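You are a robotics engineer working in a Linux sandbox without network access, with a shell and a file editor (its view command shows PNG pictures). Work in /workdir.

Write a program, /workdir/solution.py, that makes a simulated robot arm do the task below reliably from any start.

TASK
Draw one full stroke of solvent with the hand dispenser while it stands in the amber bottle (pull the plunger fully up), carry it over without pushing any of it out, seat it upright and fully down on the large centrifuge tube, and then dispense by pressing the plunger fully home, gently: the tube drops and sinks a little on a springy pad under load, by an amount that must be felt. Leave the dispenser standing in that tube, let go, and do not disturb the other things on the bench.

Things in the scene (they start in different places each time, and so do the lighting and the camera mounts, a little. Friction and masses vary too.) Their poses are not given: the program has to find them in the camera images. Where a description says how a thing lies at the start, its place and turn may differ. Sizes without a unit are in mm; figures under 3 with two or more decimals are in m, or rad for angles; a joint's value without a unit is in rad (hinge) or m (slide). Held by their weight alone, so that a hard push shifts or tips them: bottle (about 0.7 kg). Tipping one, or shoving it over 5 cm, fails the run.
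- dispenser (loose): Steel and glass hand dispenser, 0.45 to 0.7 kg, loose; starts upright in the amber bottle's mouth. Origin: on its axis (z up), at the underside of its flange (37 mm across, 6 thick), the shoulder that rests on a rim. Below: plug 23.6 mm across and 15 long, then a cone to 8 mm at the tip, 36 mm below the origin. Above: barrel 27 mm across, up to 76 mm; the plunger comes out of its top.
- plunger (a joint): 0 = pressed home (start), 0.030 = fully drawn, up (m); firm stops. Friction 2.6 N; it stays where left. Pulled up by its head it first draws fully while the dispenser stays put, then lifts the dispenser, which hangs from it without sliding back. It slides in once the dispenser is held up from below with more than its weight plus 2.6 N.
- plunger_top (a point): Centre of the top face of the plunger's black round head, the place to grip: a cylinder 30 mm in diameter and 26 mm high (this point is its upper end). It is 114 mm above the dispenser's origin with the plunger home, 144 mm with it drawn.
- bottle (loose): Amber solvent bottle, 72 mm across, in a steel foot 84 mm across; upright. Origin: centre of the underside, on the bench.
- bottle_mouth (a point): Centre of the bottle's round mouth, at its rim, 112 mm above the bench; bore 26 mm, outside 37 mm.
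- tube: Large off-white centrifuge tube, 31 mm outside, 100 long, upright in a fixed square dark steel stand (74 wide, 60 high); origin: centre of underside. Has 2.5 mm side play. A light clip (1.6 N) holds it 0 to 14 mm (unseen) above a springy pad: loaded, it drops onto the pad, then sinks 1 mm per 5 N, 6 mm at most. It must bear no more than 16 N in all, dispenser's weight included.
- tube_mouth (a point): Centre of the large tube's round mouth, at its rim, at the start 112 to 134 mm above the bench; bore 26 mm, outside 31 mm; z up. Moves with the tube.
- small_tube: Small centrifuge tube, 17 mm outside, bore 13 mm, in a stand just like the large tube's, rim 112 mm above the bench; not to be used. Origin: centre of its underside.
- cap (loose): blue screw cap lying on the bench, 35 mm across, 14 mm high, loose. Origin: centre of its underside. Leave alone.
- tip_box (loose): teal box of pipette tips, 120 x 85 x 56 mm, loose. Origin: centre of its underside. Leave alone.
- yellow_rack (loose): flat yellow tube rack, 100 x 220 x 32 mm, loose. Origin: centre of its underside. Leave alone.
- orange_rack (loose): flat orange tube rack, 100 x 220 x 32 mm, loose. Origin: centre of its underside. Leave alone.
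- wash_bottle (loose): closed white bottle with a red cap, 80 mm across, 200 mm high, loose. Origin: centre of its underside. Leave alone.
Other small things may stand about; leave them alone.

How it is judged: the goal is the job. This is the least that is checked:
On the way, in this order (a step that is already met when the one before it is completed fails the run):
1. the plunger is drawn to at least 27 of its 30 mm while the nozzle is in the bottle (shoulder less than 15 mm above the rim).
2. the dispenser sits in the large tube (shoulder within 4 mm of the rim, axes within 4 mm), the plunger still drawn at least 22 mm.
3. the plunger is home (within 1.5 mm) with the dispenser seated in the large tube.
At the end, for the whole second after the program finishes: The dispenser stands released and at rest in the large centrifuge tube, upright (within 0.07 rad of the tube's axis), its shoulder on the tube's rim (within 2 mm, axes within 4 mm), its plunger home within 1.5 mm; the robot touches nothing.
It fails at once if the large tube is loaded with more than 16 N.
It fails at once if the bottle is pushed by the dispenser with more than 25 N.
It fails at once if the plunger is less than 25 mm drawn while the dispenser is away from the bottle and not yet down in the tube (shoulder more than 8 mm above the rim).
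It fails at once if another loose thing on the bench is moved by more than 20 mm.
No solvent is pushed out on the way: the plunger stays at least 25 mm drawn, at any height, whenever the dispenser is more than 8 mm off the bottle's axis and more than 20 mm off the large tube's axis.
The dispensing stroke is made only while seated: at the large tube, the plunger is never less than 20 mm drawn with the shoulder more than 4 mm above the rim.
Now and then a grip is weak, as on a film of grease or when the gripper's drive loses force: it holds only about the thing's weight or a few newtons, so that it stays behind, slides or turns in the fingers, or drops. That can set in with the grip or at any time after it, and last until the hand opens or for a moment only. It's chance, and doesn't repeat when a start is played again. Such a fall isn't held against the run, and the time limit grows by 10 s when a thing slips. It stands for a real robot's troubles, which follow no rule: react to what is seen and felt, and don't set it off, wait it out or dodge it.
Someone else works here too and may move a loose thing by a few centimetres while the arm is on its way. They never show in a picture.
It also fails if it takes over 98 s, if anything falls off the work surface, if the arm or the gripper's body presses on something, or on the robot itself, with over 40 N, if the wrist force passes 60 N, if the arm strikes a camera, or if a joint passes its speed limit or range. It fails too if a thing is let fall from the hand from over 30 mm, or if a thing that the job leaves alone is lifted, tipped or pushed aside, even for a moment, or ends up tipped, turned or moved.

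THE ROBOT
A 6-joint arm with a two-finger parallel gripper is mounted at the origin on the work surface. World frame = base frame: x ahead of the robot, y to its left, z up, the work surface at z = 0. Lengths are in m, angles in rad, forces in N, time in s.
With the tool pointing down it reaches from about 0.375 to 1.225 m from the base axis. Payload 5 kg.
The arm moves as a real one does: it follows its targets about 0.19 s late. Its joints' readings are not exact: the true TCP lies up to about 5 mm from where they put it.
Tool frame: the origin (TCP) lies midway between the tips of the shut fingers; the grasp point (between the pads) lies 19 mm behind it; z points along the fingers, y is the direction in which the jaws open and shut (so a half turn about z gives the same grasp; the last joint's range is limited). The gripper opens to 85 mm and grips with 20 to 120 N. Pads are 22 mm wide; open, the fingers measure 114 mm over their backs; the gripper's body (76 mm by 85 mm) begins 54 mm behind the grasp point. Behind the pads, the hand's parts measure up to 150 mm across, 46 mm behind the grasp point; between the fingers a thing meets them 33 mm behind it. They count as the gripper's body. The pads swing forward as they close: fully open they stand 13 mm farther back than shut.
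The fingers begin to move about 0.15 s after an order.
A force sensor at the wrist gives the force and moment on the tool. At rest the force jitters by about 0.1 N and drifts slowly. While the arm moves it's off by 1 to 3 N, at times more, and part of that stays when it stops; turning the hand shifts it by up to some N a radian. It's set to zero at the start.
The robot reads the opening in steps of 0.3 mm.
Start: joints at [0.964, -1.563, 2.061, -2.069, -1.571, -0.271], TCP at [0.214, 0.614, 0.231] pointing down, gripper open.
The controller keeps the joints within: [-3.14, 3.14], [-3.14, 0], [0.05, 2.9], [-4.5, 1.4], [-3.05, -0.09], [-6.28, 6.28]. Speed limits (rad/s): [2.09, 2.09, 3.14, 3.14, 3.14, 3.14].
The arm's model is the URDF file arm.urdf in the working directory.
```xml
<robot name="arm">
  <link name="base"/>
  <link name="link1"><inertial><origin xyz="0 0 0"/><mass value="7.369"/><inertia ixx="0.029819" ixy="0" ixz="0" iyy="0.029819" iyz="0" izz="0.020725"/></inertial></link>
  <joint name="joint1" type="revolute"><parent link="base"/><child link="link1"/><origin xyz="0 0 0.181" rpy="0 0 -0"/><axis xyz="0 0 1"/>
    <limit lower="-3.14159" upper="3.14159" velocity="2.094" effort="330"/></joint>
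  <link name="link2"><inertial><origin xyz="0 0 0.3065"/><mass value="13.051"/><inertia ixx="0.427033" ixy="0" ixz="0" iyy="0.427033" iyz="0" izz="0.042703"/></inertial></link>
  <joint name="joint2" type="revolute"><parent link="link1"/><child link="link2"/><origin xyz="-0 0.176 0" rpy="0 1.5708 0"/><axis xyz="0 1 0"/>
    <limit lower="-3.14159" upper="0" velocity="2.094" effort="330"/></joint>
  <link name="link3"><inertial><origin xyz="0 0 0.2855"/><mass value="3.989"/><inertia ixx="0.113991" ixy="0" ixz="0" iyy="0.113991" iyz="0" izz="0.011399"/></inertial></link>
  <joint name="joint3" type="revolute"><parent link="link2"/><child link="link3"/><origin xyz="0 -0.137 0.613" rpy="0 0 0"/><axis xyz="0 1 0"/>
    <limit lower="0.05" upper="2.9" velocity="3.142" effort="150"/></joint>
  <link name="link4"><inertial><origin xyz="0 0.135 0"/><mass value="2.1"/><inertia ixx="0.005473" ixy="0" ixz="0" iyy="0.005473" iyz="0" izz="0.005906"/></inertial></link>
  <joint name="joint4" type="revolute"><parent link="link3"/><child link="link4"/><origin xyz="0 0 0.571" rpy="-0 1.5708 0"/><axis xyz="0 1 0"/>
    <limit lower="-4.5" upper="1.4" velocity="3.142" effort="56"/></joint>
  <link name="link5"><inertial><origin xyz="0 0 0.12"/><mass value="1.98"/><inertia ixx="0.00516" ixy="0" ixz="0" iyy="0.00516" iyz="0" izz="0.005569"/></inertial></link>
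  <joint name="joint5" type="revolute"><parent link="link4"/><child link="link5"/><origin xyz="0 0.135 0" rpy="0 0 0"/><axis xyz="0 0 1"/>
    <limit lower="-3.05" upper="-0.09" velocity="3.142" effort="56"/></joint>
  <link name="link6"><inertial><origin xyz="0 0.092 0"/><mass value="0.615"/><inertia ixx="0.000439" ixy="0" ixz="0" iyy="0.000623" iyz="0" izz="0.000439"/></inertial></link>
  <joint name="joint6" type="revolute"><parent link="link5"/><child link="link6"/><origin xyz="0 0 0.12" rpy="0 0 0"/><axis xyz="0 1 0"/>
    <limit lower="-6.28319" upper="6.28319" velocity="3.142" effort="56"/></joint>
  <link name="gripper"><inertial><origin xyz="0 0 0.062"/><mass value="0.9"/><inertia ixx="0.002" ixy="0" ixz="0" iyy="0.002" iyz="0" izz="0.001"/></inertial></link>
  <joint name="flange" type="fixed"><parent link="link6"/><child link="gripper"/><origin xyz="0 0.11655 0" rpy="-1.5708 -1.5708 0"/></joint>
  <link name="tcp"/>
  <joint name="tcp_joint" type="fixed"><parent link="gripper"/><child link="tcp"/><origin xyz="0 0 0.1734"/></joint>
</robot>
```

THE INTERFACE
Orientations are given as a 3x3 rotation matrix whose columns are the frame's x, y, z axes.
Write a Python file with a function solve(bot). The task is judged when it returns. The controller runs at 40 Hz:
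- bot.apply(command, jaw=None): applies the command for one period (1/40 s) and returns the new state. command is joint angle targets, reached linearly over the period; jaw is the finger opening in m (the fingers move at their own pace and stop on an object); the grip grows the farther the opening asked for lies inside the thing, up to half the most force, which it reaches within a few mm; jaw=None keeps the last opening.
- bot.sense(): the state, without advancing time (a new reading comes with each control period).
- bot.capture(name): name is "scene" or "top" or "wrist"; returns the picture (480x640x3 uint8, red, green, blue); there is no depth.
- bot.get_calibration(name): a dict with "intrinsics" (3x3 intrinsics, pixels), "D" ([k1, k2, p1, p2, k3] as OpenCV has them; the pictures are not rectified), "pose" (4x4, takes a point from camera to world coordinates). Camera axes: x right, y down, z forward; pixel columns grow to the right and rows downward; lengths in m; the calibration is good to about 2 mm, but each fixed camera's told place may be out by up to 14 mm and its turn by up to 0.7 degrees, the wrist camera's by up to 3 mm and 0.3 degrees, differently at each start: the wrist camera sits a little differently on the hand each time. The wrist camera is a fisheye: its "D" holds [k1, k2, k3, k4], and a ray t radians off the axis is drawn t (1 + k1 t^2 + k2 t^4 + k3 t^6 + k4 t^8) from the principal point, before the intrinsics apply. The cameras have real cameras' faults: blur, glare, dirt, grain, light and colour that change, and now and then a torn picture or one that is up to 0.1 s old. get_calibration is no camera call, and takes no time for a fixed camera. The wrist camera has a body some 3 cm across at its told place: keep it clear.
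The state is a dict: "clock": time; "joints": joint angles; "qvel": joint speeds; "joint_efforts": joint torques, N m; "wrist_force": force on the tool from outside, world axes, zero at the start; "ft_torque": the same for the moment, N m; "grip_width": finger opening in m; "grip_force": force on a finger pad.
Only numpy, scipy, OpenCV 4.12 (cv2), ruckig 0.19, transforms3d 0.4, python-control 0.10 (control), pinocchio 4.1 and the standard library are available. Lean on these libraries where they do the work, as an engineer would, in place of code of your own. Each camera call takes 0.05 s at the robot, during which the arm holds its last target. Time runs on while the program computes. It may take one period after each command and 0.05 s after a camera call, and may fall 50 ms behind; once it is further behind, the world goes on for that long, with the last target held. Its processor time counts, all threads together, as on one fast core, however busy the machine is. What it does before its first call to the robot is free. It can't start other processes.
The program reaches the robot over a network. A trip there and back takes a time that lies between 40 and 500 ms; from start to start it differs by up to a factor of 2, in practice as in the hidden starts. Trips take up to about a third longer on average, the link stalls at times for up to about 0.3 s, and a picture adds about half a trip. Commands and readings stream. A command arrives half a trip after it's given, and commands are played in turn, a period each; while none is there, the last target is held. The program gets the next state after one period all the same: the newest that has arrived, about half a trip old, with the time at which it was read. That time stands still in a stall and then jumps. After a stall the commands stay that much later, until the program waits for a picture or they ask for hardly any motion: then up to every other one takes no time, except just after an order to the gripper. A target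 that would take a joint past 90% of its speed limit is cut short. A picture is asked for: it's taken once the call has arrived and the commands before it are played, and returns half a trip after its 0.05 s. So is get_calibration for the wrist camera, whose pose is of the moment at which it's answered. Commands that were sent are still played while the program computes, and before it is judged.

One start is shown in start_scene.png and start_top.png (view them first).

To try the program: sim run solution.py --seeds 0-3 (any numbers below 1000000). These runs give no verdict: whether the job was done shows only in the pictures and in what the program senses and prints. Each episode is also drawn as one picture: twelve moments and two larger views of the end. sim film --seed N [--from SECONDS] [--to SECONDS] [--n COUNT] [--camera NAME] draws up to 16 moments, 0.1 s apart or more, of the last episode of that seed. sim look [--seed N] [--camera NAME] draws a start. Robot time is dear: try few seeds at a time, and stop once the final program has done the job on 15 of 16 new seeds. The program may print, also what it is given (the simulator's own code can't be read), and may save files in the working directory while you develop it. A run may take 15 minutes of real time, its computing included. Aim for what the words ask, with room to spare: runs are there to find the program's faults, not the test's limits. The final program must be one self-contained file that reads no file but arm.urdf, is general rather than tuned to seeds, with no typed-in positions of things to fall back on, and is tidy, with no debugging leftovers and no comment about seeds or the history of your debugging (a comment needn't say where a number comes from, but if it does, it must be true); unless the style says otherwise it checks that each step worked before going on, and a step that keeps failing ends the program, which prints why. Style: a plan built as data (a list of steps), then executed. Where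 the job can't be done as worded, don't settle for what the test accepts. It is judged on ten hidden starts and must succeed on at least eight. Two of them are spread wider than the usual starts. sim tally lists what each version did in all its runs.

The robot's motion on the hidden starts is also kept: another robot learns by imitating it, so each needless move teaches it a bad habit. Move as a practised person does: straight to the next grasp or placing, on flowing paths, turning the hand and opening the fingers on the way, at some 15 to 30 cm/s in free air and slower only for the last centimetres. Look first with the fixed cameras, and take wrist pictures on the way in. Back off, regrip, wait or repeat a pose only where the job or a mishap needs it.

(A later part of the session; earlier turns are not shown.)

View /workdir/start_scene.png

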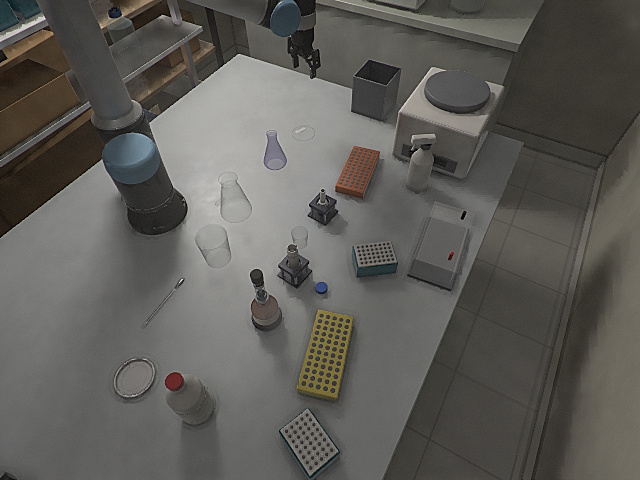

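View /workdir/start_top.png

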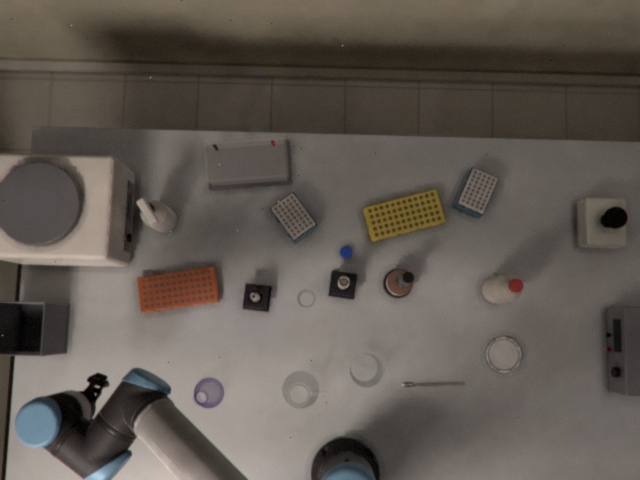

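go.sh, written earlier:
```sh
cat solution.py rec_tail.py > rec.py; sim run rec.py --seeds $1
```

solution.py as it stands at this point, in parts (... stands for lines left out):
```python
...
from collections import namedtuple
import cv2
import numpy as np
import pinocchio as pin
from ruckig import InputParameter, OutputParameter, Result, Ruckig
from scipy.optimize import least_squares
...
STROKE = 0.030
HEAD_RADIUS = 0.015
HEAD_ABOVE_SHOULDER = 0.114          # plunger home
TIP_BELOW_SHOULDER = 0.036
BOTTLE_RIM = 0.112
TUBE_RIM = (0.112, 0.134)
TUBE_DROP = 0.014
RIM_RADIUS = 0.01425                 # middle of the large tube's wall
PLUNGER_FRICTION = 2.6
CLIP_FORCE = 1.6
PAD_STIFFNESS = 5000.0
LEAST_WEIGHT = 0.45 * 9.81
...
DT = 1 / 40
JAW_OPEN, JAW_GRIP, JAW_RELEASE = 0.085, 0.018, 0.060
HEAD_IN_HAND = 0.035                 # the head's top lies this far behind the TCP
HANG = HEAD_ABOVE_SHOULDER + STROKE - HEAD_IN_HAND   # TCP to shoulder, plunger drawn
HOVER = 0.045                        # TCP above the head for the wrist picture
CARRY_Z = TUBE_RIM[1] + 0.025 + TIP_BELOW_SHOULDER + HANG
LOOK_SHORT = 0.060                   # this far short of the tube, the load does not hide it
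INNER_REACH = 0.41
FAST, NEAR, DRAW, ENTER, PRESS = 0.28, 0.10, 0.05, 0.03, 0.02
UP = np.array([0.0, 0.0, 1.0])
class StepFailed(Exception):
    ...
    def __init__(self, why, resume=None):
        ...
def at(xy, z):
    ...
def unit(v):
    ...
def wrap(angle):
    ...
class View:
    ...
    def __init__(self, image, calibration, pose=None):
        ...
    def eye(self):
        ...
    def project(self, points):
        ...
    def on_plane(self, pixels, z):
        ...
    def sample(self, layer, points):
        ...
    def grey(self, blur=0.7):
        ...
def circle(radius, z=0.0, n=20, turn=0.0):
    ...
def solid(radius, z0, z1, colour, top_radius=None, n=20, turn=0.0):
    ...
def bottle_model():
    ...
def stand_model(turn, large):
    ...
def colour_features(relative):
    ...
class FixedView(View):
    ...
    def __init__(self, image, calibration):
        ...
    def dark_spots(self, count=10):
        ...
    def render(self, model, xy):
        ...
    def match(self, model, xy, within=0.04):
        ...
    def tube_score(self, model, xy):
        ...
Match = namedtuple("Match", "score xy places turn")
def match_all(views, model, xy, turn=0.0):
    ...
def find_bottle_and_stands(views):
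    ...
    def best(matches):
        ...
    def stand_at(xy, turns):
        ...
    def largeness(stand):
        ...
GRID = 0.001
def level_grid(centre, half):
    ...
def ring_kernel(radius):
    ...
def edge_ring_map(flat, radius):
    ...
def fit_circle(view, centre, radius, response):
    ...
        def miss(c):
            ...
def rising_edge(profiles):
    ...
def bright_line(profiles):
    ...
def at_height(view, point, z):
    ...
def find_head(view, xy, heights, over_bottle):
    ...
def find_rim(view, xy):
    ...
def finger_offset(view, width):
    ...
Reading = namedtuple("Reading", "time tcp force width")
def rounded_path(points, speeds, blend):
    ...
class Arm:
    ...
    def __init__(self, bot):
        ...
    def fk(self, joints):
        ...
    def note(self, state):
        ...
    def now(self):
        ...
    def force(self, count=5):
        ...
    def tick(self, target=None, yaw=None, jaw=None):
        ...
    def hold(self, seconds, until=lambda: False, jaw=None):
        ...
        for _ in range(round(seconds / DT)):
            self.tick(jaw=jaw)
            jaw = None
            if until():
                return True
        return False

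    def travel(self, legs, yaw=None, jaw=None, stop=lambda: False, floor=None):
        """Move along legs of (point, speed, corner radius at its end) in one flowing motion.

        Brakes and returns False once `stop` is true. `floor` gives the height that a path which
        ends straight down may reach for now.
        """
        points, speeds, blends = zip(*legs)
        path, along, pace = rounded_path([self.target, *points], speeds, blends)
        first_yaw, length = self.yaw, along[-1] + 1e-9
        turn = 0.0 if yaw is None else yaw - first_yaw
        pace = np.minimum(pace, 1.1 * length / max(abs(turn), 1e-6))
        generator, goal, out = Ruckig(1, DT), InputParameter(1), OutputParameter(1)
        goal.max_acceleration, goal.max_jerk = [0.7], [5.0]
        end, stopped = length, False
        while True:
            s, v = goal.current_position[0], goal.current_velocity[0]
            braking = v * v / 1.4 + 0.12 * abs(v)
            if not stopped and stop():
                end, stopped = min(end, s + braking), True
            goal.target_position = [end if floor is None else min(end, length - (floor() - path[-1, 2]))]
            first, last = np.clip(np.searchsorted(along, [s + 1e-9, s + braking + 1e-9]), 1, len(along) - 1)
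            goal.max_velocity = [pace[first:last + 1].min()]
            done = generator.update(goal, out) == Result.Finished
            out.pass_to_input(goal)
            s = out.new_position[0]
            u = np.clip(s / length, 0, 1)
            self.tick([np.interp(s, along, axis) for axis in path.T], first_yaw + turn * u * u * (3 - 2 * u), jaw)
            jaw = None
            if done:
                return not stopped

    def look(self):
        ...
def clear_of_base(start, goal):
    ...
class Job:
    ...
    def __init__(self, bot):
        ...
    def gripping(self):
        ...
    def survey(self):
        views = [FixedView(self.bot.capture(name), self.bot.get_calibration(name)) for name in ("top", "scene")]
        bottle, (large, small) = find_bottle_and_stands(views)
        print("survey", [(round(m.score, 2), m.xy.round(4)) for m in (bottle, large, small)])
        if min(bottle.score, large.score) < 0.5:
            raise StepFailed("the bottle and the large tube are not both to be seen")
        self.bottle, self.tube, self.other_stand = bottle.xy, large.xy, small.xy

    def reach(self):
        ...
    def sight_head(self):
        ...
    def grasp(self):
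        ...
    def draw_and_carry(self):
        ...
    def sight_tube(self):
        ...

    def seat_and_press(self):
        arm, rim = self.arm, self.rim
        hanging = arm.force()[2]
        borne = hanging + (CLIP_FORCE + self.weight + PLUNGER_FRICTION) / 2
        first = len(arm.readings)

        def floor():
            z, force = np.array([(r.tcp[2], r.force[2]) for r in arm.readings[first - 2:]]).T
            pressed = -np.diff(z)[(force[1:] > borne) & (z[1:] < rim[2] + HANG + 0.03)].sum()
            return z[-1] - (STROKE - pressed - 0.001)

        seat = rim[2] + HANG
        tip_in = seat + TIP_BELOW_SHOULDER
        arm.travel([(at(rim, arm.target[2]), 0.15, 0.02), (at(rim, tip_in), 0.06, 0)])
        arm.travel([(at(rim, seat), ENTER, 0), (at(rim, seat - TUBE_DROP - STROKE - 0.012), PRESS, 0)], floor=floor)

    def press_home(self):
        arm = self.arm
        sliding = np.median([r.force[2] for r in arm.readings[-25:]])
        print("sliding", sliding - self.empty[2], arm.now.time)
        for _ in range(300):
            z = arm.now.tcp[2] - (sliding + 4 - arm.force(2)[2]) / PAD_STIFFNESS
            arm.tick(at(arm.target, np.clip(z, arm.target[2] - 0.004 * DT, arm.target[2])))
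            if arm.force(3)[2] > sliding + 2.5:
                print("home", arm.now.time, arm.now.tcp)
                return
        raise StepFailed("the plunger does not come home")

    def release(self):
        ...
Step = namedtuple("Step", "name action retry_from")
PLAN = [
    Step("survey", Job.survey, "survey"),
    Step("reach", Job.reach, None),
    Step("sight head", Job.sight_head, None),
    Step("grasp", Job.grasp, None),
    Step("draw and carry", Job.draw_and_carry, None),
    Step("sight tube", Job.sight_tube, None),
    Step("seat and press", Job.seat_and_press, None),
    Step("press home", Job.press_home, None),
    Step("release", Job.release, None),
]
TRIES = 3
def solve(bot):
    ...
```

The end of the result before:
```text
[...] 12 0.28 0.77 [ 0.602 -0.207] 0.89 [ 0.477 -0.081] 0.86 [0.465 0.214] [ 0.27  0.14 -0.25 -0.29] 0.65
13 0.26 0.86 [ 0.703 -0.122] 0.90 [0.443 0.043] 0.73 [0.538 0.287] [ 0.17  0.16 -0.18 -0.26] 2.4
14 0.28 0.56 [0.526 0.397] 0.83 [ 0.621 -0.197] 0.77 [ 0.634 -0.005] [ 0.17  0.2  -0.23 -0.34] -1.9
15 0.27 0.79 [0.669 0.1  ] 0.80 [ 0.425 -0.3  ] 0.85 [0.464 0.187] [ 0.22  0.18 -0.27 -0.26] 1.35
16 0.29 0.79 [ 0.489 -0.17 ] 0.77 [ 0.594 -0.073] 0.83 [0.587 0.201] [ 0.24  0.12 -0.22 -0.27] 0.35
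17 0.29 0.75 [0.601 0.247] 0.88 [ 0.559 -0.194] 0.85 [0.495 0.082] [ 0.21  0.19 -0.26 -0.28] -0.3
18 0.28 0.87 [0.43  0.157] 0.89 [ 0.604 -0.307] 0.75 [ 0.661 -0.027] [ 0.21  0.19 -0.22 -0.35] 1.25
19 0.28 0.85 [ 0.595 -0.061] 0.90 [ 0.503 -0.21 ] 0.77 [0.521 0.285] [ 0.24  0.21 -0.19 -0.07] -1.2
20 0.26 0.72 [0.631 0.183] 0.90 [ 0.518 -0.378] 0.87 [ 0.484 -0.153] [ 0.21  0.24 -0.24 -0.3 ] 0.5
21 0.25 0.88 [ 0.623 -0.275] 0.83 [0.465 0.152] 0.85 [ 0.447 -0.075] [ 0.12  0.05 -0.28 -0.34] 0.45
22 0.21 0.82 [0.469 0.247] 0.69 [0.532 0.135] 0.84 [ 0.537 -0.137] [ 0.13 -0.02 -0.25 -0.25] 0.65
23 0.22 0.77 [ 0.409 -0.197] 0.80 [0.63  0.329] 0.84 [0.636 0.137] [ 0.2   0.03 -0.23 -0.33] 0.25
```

```bash
cd /workdir; sh go.sh 0-1; python -c "import matplotlib; print('mpl')"
```

```text
seed 0: ran (24.52 s, 0.25 s of it while the program computed)
  peaks (forces smoothed over 0.04 s; joint_speed as a share of its limit): {'wrist_N': 6.77, 'joint_speed': 0.32}
  printed:
    survey [(np.float64(0.84), array([ 0.4417, -0.1346])), (np.float64(0.86), array([0.515 , 0.1254])), (np.float64(0.73), array([0.5003, 0.3154]))]
    shift 0.0011000000000000185
    head 0.99884665 [ 0.4428989  -0.14225872  0.22185504] 0.9583333333333334
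    weight 4.968565997784468
    rim 1.5196092 [0.51381206 0.11944139 0.11929964] 0.6805555555555556
    sliding 2.911955463258603 15.425
    press home: the plunger does not come home
    Giving up at the step 'press home'.
    /workdir/runs/1799216568_8062.pkl [('survey', 0.2), ('reach', 1.4), ('sight h', 4.8), ('grasp', 5.6), ('draw an', 7.6), ('sight t', 10.3), ('seat an', 11.1), ('press h', 15.4)]
seed 1: ran (25.0 s, 0.33 s of it while the program computed)
  peaks (forces smoothed over 0.04 s; joint_speed as a share of its limit): {'wrist_N': 6.77, 'joint_speed': 0.32}
  printed:
    survey [(np.float64(0.89), array([0.4309, 0.0817])), (np.float64(0.85), array([ 0.6109, -0.3424])), (np.float64(0.84), array([0.6067, 0.219 ]))]
    shift -0.00209999999999999
    head 1.1172074 [0.43214391 0.06861728 0.22292277] 0.9166666666666666
    weight 5.5638470883406415
    rim 1.8355217 [ 0.61317667 -0.36064779  0.11225801] 0.9444444444444444
    sliding 2.385144843728988 15.3667
    home 21.2917 [ 0.61337802 -0.36081594  0.19050703]
    head 0.7530238 [ 0.61213165 -0.36038925  0.22502677] 0.8888888888888888
    Done: the dispenser stands in the large tube with its plunger home.
    /workdir/runs/1799216569_8063.pkl [('survey', 0.1), ('reach', 1.3), ('sight h', 4.0), ('grasp', 4.7), ('draw an', 6.6), ('sight t', 10.0), ('seat an', 10.8), ('press h', 15.4), ('release', 21.3)]
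seed 0 drawn, picture: /workdir/pics/film_28_0.png
seed 1 drawn, picture: /workdir/pics/film_28_1.png
2 run
mpl
```

```bash
cd /workdir; cat > plot.py <<'E'
import pickle,sys,glob,numpy as np,cv2,pinocchio as pin
import matplotlib;matplotlib.use('Agg');import matplotlib.pyplot as P
m=pin.buildModelFromUrdf('arm.urdf');dt=m.createData()
def fk(q): pin.framesForwardKinematics(m,dt,np.array(q));return dt.oMf[m.getFrameId('tcp')].homogeneous.copy()
def load(f):
    L=pickle.load(open(f,'rb'));S=[s for s,_,_ in L['s']]
    L.update(t=np.array([s['clock'] for s in S]),p=np.array([fk(s['joints'])[:3,3] for s in S]),c=np.array([fk(c)[:3,3] for _,c,_ in L['s']]),F=np.array([s['wrist_force'] for s in S]),T=np.array([s['ft_torque'] for s in S]),w=np.array([s['grip_width'] for s in S]),g=np.array([s['grip_force'] for s in S]))
    return L
if __name__=="__main__":
    fs=[glob.glob('runs/*%s.pkl'%a)[0] for a in sys.argv[1:]]
    fig,A=P.subplots(len(fs),3,figsize=(20,4*len(fs)),squeeze=False);rows=[]
    for f,a in zip(fs,A):
        L=load(f);t=L['t']
        a[0].plot(t,L['F']);a[0].plot(t,L['g']/10,'k');a[0].plot(t,L['w']*100,'m');a[0].grid();a[0].set_title(f)
        a[1].plot(t,L['p'][:,2],t,L['c'][:,2]);a[1].grid()
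        for n,i,c in L['marks']:a[0].axvline(c,c='y');a[1].axvline(c,c='y')
        i=[i for n,i,c in L['marks'] if n.startswith('seat')]
        if i: a[2].plot(L['p'][i[-1]:,2]*1e3,L['F'][i[-1]:],'.-',ms=2);a[2].grid()
        ims=[p[1][...,::-1] for p in L['pics'] if p[0]=='wrist'][:3];rows.append(np.hstack(ims+[0*ims[0]]*(3-len(ims))))
    P.tight_layout();P.savefig('pics/plot.png',dpi=95);cv2.imwrite('pics/w.png',np.vstack(rows))
E
python plot.py 8062 8063
```

View /workdir/pics/plot.png

View /workdir/pics/w.png

View /workdir/pics/film_28_1.png

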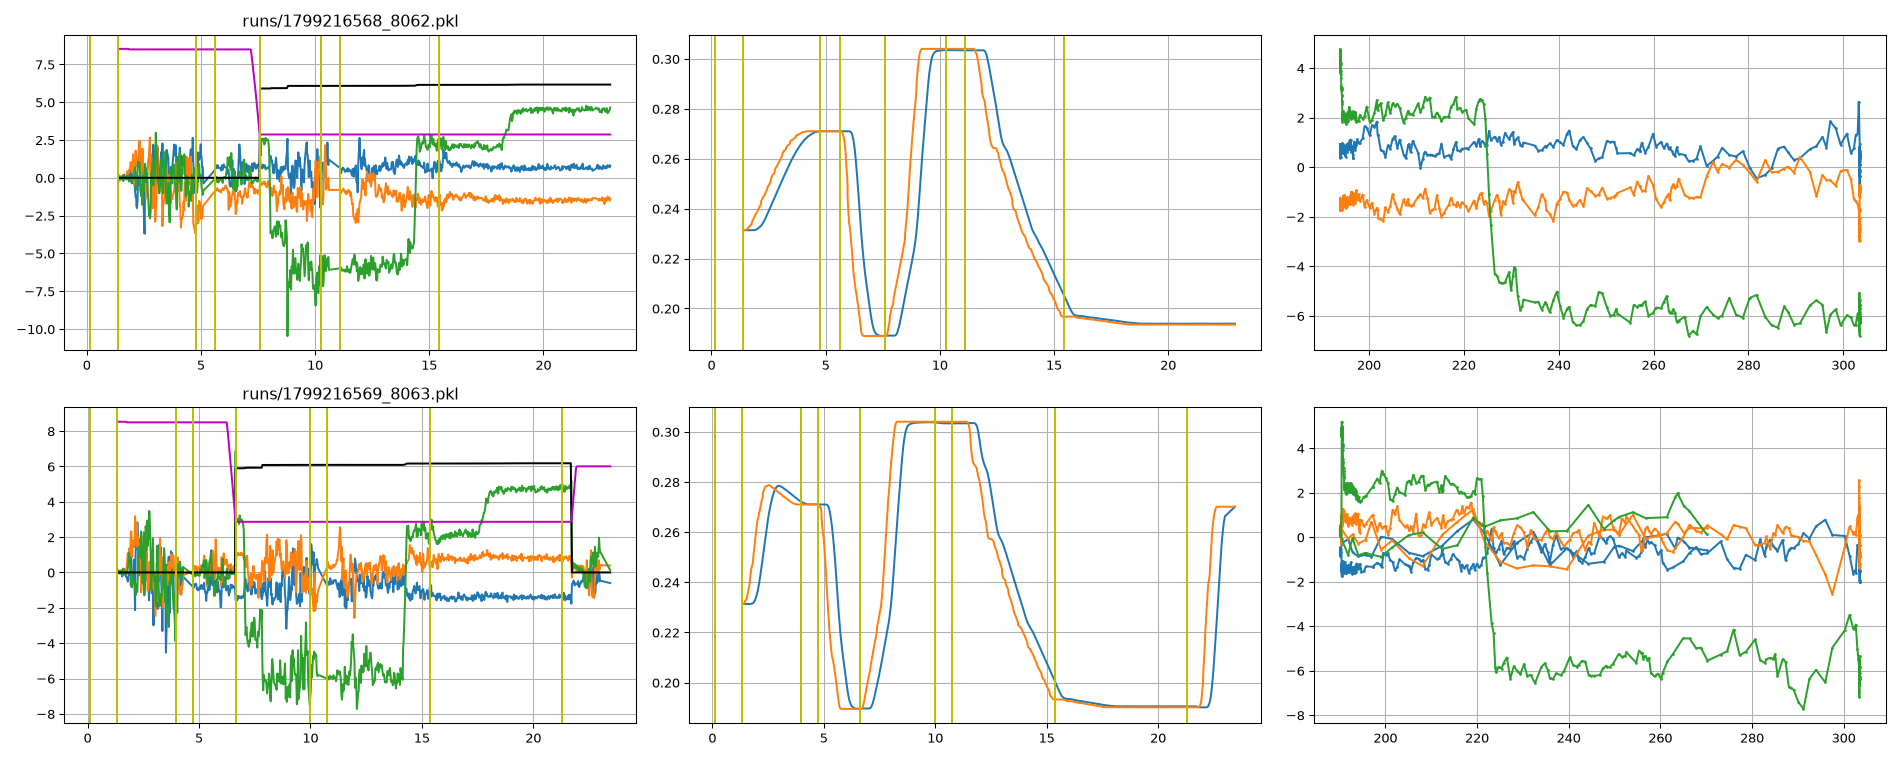

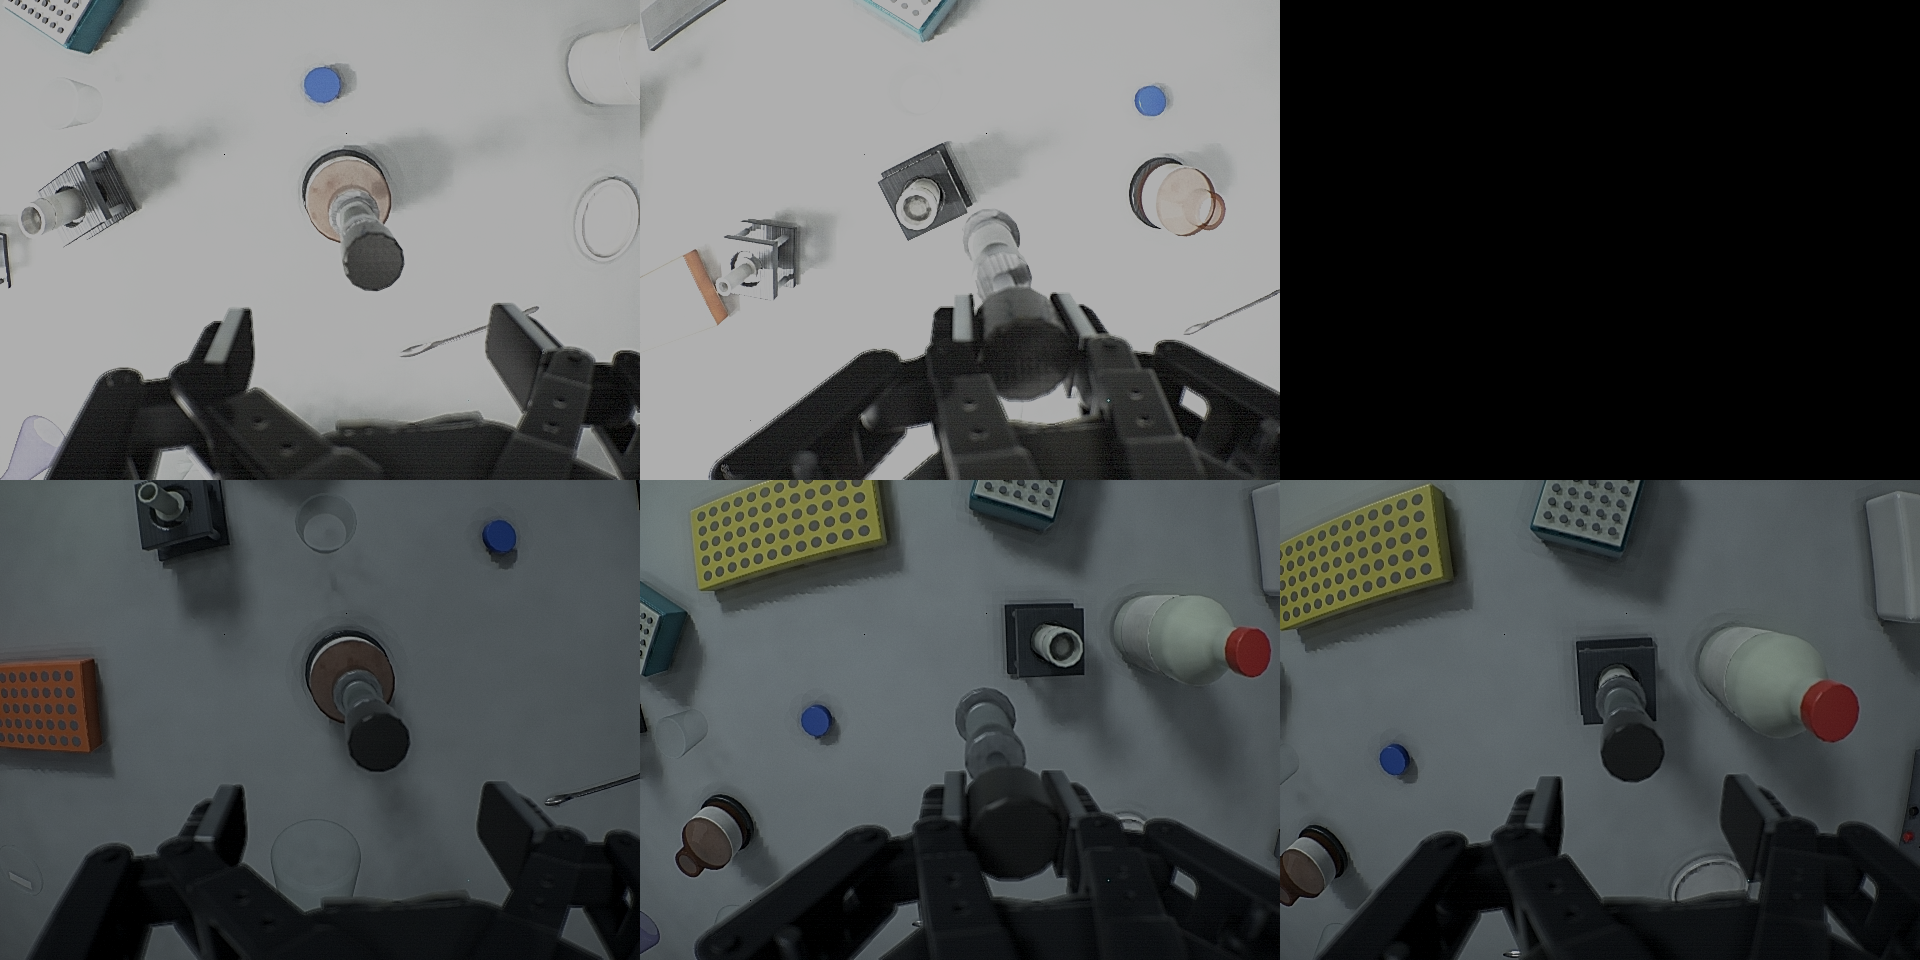

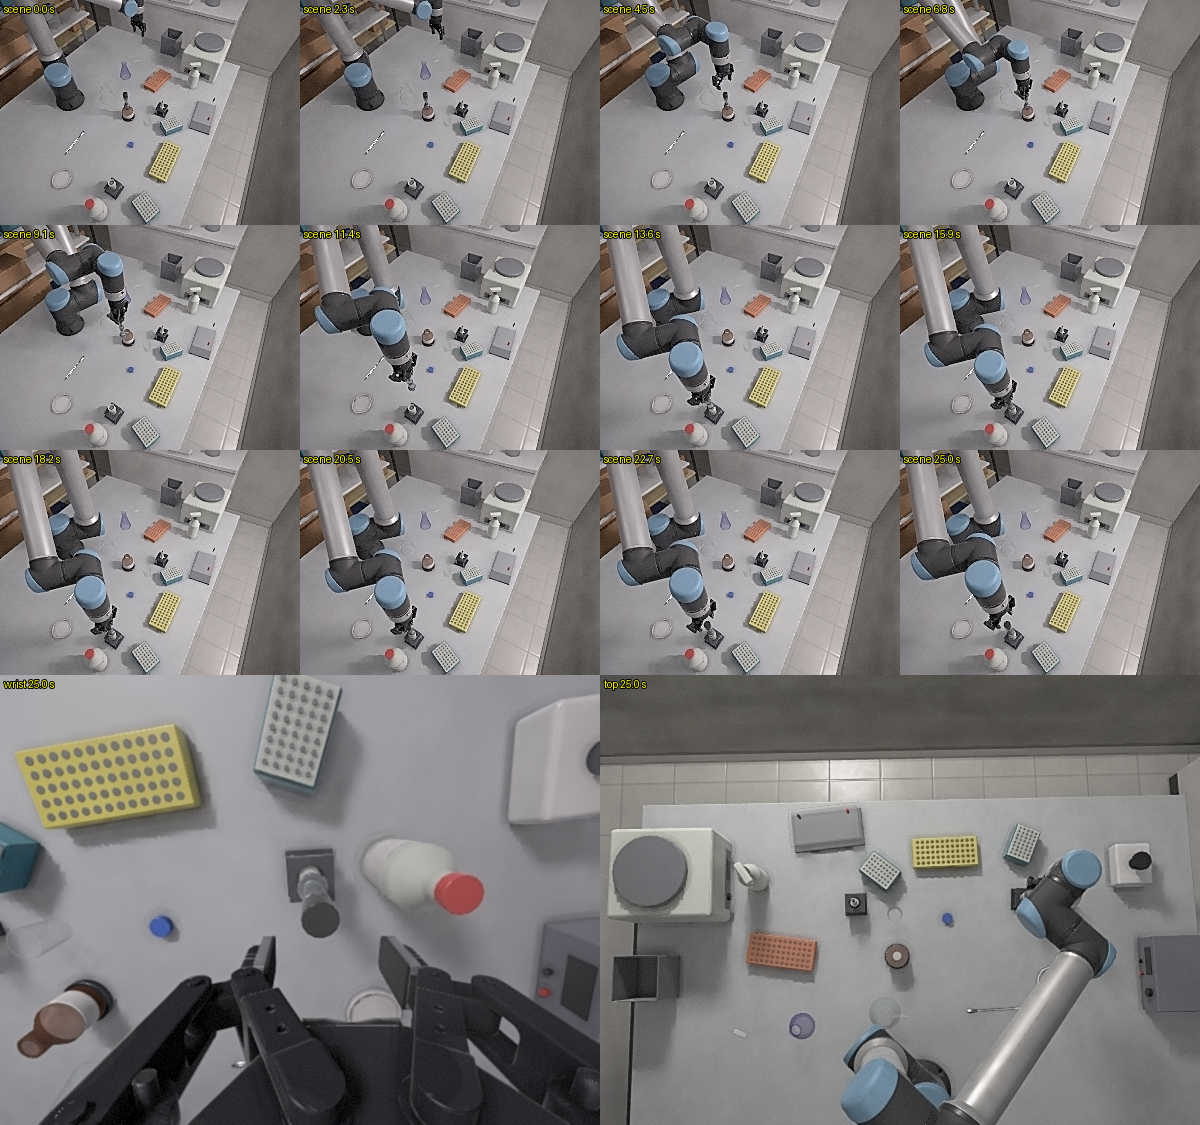

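```bash
cd /workdir; python - <<'E'
s=open('solution.py').read()
s=s.replace("""        first = len(arm.readings)

        def floor():""","""        first = len(arm.readings)
        self.sag = arm.target[2] - arm.now.tcp[2]

        def pressed():
            z, force = np.array([(r.tcp[2], r.force[2]) for r in arm.readings[first - 2:]]).T
            return -np.diff(z)[(force[1:] > borne) & (z[1:] < rim[2] + HANG + 0.03)].sum()

        def floor():""")
a=s.index("        def floor():");b=s.index("    def press_home")
s=s[:a]+"""        def floor():
            return min(tip_in, arm.now.tcp[2] + self.sag - (STROKE - pressed()))

        seat = rim[2] + HANG
        tip_in = seat + TIP_BELOW_SHOULDER
        arm.travel([(at(rim, arm.target[2]), 0.15, 0.02), (at(rim, tip_in), 0.06, 0), (at(rim, seat), ENTER, 0),
                    (at(rim, seat - TUBE_DROP - STROKE - 0.012), PRESS, 0)], floor=floor, enough=lambda: pressed() > 0.003)

"""+s[b:]
s=s.replace("floor=None):","floor=None, enough=lambda: True):").replace("            if done:\n","            if done and (s > end - 1e-6 or enough()):\n")
s=s.replace("z = arm.now.tcp[2] - (sliding","z = arm.now.tcp[2] + self.sag - (sliding").replace("sliding + 2.5","sliding + 2")
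s=s.replace('print("sliding", sliding - self.empty[2], arm.now.time)','print("sliding", sliding - self.empty[2], arm.now.time, arm.target[2], self.sag)')
s=s.replace('(round(m.score, 2), m.xy.round(4))','(round(float(m.score), 2), m.xy.round(4).tolist())')
open('solution.py','w').write(s)
E
sh go.sh 2-11 | grep -v drawn
```

```text
seed 2: ran (23.02 s, 0.31 s of it while the program computed)
  peaks (forces smoothed over 0.04 s; joint_speed as a share of its limit): {'wrist_N': 7.31, 'joint_speed': 0.27}
  printed:
    survey [(0.76, [0.4058, 0.2913]), (0.78, [0.6554, 0.1019]), (0.85, [0.6146, -0.1528])]
    shift 0.00040000000000001666
    head 1.113527 [0.40041347 0.28075163 0.22230754] 0.8611111111111112
    weight 6.585439058846653
    rim 1.6674887 [0.64879512 0.08992229 0.11941509] 0.9722222222222222
    sliding 2.03038564945772 13.95 0.1956616768757254 0.0006958406703476139
    press home: the plunger does not come home
    Giving up at the step 'press home'.
    /workdir/runs/1799216652_9809.pkl [('survey', 0.2), ('reach', 1.3), ('sight h', 3.2), ('grasp', 4.0), ('draw an', 5.9), ('sight t', 8.7), ('seat an', 9.5), ('press h', 13.9)]
seed 3: ran (24.56 s, 0.29 s of it while the program computed)
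  peaks (forces smoothed over 0.04 s; joint_speed as a share of its limit): {'wrist_N': 7.0, 'joint_speed': 0.33}
  printed:
    survey [(0.83, [0.4682, -0.0188]), (0.88, [0.6173, -0.3349]), (0.85, [0.539, 0.1696])]
    shift 0.00025000000000001627
    head 1.1633773 [ 0.46633696 -0.01247509  0.22427649] 0.9861111111111112
    weight 5.623581376388746
    rim 1.78069 [ 0.61596899 -0.33110632  0.1171077 ] 0.9583333333333334
    sliding 2.9107634542306196 15.425 0.19562806726770748 0.0006779736754217724
    press home: the plunger does not come home
    Giving up at the step 'press home'.
    /workdir/runs/1799216655_9810.pkl [('survey', 0.1), ('reach', 1.4), ('sight h', 4.4), ('grasp', 5.3), ('draw an', 7.3), ('sight t', 10.3), ('seat an', 11.1), ('press h', 15.4)]
seed 4: ran (24.26 s, 0.32 s of it while the program computed)
  peaks (forces smoothed over 0.04 s; joint_speed as a share of its limit): {'wrist_N': 5.85, 'joint_speed': 0.37}
  printed:
    survey [(0.57, [0.472, 0.349]), (0.87, [0.5038, 0.1092]), (0.86, [0.5355, -0.1304])]
    shift -0.00024999999999998504
    head 0.9381504 [0.48545477 0.34815569 0.21923974] 0.9722222222222222
    weight 3.1984351005604097
    rim 1.7538152 [0.5186656  0.1021925  0.11139397] 1.0
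    sliding 3.6288324838947483 15.0 0.1916565845085077 0.0005101251693365727
    press home: the plunger does not come home
    Giving up at the step 'press home'.
    /workdir/runs/1799216652_9811.pkl [('survey', 0.2), ('reach', 1.8), ('sight h', 3.8), ('grasp', 4.9), ('draw an', 7.0), ('sight t', 9.6), ('seat an', 10.5), ('press h', 15.0)]
seed 5: ran (26.94 s, 0.29 s of it while the program computed)
  peaks (forces smoothed over 0.04 s; joint_speed as a share of its limit): {'wrist_N': 6.09, 'joint_speed': 0.32}
  printed:
    survey [(0.75, [0.5642, -0.247]), (0.65, [0.5504, 0.3686]), (0.86, [0.4591, 0.092])]
    shift 0.0005500000000000171
    head 1.0926274 [ 0.56956166 -0.25147527  0.22086932] 0.9444444444444444
    weight 6.152335218407274
    rim 1.9352744 [0.55683503 0.37680047 0.11605245] 0.9861111111111112
    sliding 1.839478696152789 17.8583 0.1892029839432246 0.0005509536524165859
    press home: the plunger does not come home
    Giving up at the step 'press home'.
    /workdir/runs/1799216656_9813.pkl [('survey', 0.3), ('reach', 1.6), ('sight h', 5.4), ('grasp', 6.3), ('draw an', 8.3), ('sight t', 12.2), ('seat an', 13.1), ('press h', 17.9)]
seed 6: ran (26.45 s, 0.25 s of it while the program computed)
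  peaks (forces smoothed over 0.04 s; joint_speed as a share of its limit): {'wrist_N': 7.4, 'joint_speed': 0.3}
  printed:
    survey [(0.87, [0.6308, -0.2287]), (0.8, [0.4436, 0.2688]), (0.87, [0.4993, 0.0445])]
    shift 0.0012000000000000183
    head 1.1184833 [ 0.62869615 -0.23214456  0.22543873] 0.9583333333333334
    weight 6.661575515928328
    rim 1.8234807 [0.44707049 0.27621394 0.11624047] 1.0
    sliding 1.5834954120791798 17.3167 0.19358895336380594 0.0006499286144022176
    press home: the plunger does not come home
    Giving up at the step 'press home'.
    /workdir/runs/1799216682_10669.pkl [('survey', 0.1), ('reach', 1.6), ('sight h', 5.5), ('grasp', 6.3), ('draw an', 8.3), ('sight t', 11.9), ('seat an', 12.8), ('press h', 17.3)]
seed 7: ran (24.32 s, 0.27 s of it while the program computed)
  peaks (forces smoothed over 0.04 s; joint_speed as a share of its limit): {'wrist_N': 6.6, 'joint_speed': 0.31}
  printed:
    survey [(0.63, [0.5761, -0.1627]), (0.87, [0.4714, -0.0558]), (0.82, [0.5113, 0.193])]
    shift -0.0008999999999999867
    head 1.0342073 [ 0.57765273 -0.16823024  0.22366125] 0.875
    weight 4.981435609608384
    rim 1.8291248 [ 0.47128472 -0.06020341  0.11538294] 0.9027777777777778
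    sliding 2.760564362648381 15.2167 0.19647739516728918 0.0005742262214260552
    press home: the plunger does not come home
    Giving up at the step 'press home'.
    /workdir/runs/1799216683_10672.pkl [('survey', 0.1), ('reach', 1.3), ('sight h', 5.0), ('grasp', 5.9), ('draw an', 7.8), ('sight t', 10.1), ('seat an', 10.9), ('press h', 15.2)]
seed 8: ran (25.08 s, 0.33 s of it while the program computed)
  peaks (forces smoothed over 0.04 s; joint_speed as a share of its limit): {'wrist_N': 7.69, 'joint_speed': 0.3}
  printed:
    survey [(0.75, [0.5166, 0.219]), (0.91, [0.5055, -0.2448]), (0.82, [0.5948, -0.0021])]
    shift -0.0007999999999999865
    head 1.1677353 [0.509078   0.22778655 0.22451598] 0.9861111111111112
    weight 7.992606287068045
    rim 1.8096442 [ 0.49447169 -0.23839505  0.11516826] 0.9583333333333334
    sliding 1.578752087483312 15.925 0.19694724929103585 0.000664719659388413
    press home: the plunger does not come home
    Giving up at the step 'press home'.
    /workdir/runs/1799216688_10837.pkl [('survey', 0.3), ('reach', 1.9), ('sight h', 4.2), ('grasp', 5.2), ('draw an', 7.3), ('sight t', 10.7), ('seat an', 11.8), ('press h', 15.9)]
seed 9: ran (26.08 s, 0.29 s of it while the program computed)
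  peaks (forces smoothed over 0.04 s; joint_speed as a share of its limit): {'wrist_N': 5.59, 'joint_speed': 0.31}
  printed:
    survey [(0.87, [0.5086, -0.3036]), (0.84, [0.6328, 0.077]), (0.79, [0.6544, 0.2829])]
    shift 0.0014500000000000194
    head 1.0378106 [ 0.50454086 -0.31416335  0.22361568] 0.9305555555555556
    weight 3.7838150352065023
    rim 1.8354803 [0.63127502 0.06989913 0.11381138] 1.0
    sliding 2.6550669232195965 16.875 0.19150324795915513 0.000500756284787407
    press home: the plunger does not come home
    Giving up at the step 'press home'.
    /workdir/runs/1799216689_10886.pkl [('survey', 0.2), ('reach', 1.5), ('sight h', 5.6), ('grasp', 6.4), ('draw an', 8.4), ('sight t', 11.6), ('seat an', 12.5), ('press h', 16.9)]
seed 10: ran (26.17 s, 0.33 s of it while the program computed)
  peaks (forces smoothed over 0.04 s; joint_speed as a share of its limit): {'wrist_N': 6.19, 'joint_speed': 0.33}
  printed:
    survey [(0.89, [0.5624, -0.3005]), (0.83, [0.5983, 0.0027]), (0.79, [0.6537, 0.2508])]
    shift -0.0022499999999999903
    head 1.1642884 [ 0.56062668 -0.31622898  0.22144463] 0.9722222222222222
    weight 5.812355257326714
    rim 1.9865948 [ 0.59793777 -0.00687937  0.11662272] 1.0
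    sliding 2.028973309343822 16.9583 0.19145027281305171 0.000525150297189414
    press home: the plunger does not come home
    Giving up at the step 'press home'.
    /workdir/runs/1799216717_11571.pkl [('survey', 0.2), ('reach', 1.6), ('sight h', 5.5), ('grasp', 6.6), ('draw an', 8.6), ('sight t', 11.5), ('seat an', 12.5), ('press h', 17.0)]
seed 11: ran (24.37 s, 0.32 s of it while the program computed)
  peaks (forces smoothed over 0.04 s; joint_speed as a share of its limit): {'wrist_N': 6.21, 'joint_speed': 0.36}
  printed:
    survey [(0.78, [0.3975, 0.3598]), (0.85, [0.6615, -0.2259]), (0.85, [0.5659, 0.0425])]
    shift 0.0007500000000000176
    head 1.0296209 [0.41358011 0.36719287 0.22158692] 1.0
    weight 6.630818445760732
    rim 1.7325734 [ 0.6714868  -0.22681969  0.11613115] 0.9722222222222222
    sliding 1.5416979733691016 15.2833 0.19575326227057505 0.0005635574306118163
    press home: the plunger does not come home
    Giving up at the step 'press home'.
    /workdir/runs/1799216712_11574.pkl [('survey', 0.2), ('reach', 1.4), ('sight h', 3.1), ('grasp', 4.1), ('draw an', 6.1), ('sight t', 10.1), ('seat an', 10.9), ('press h', 15.3)]
10 run
```

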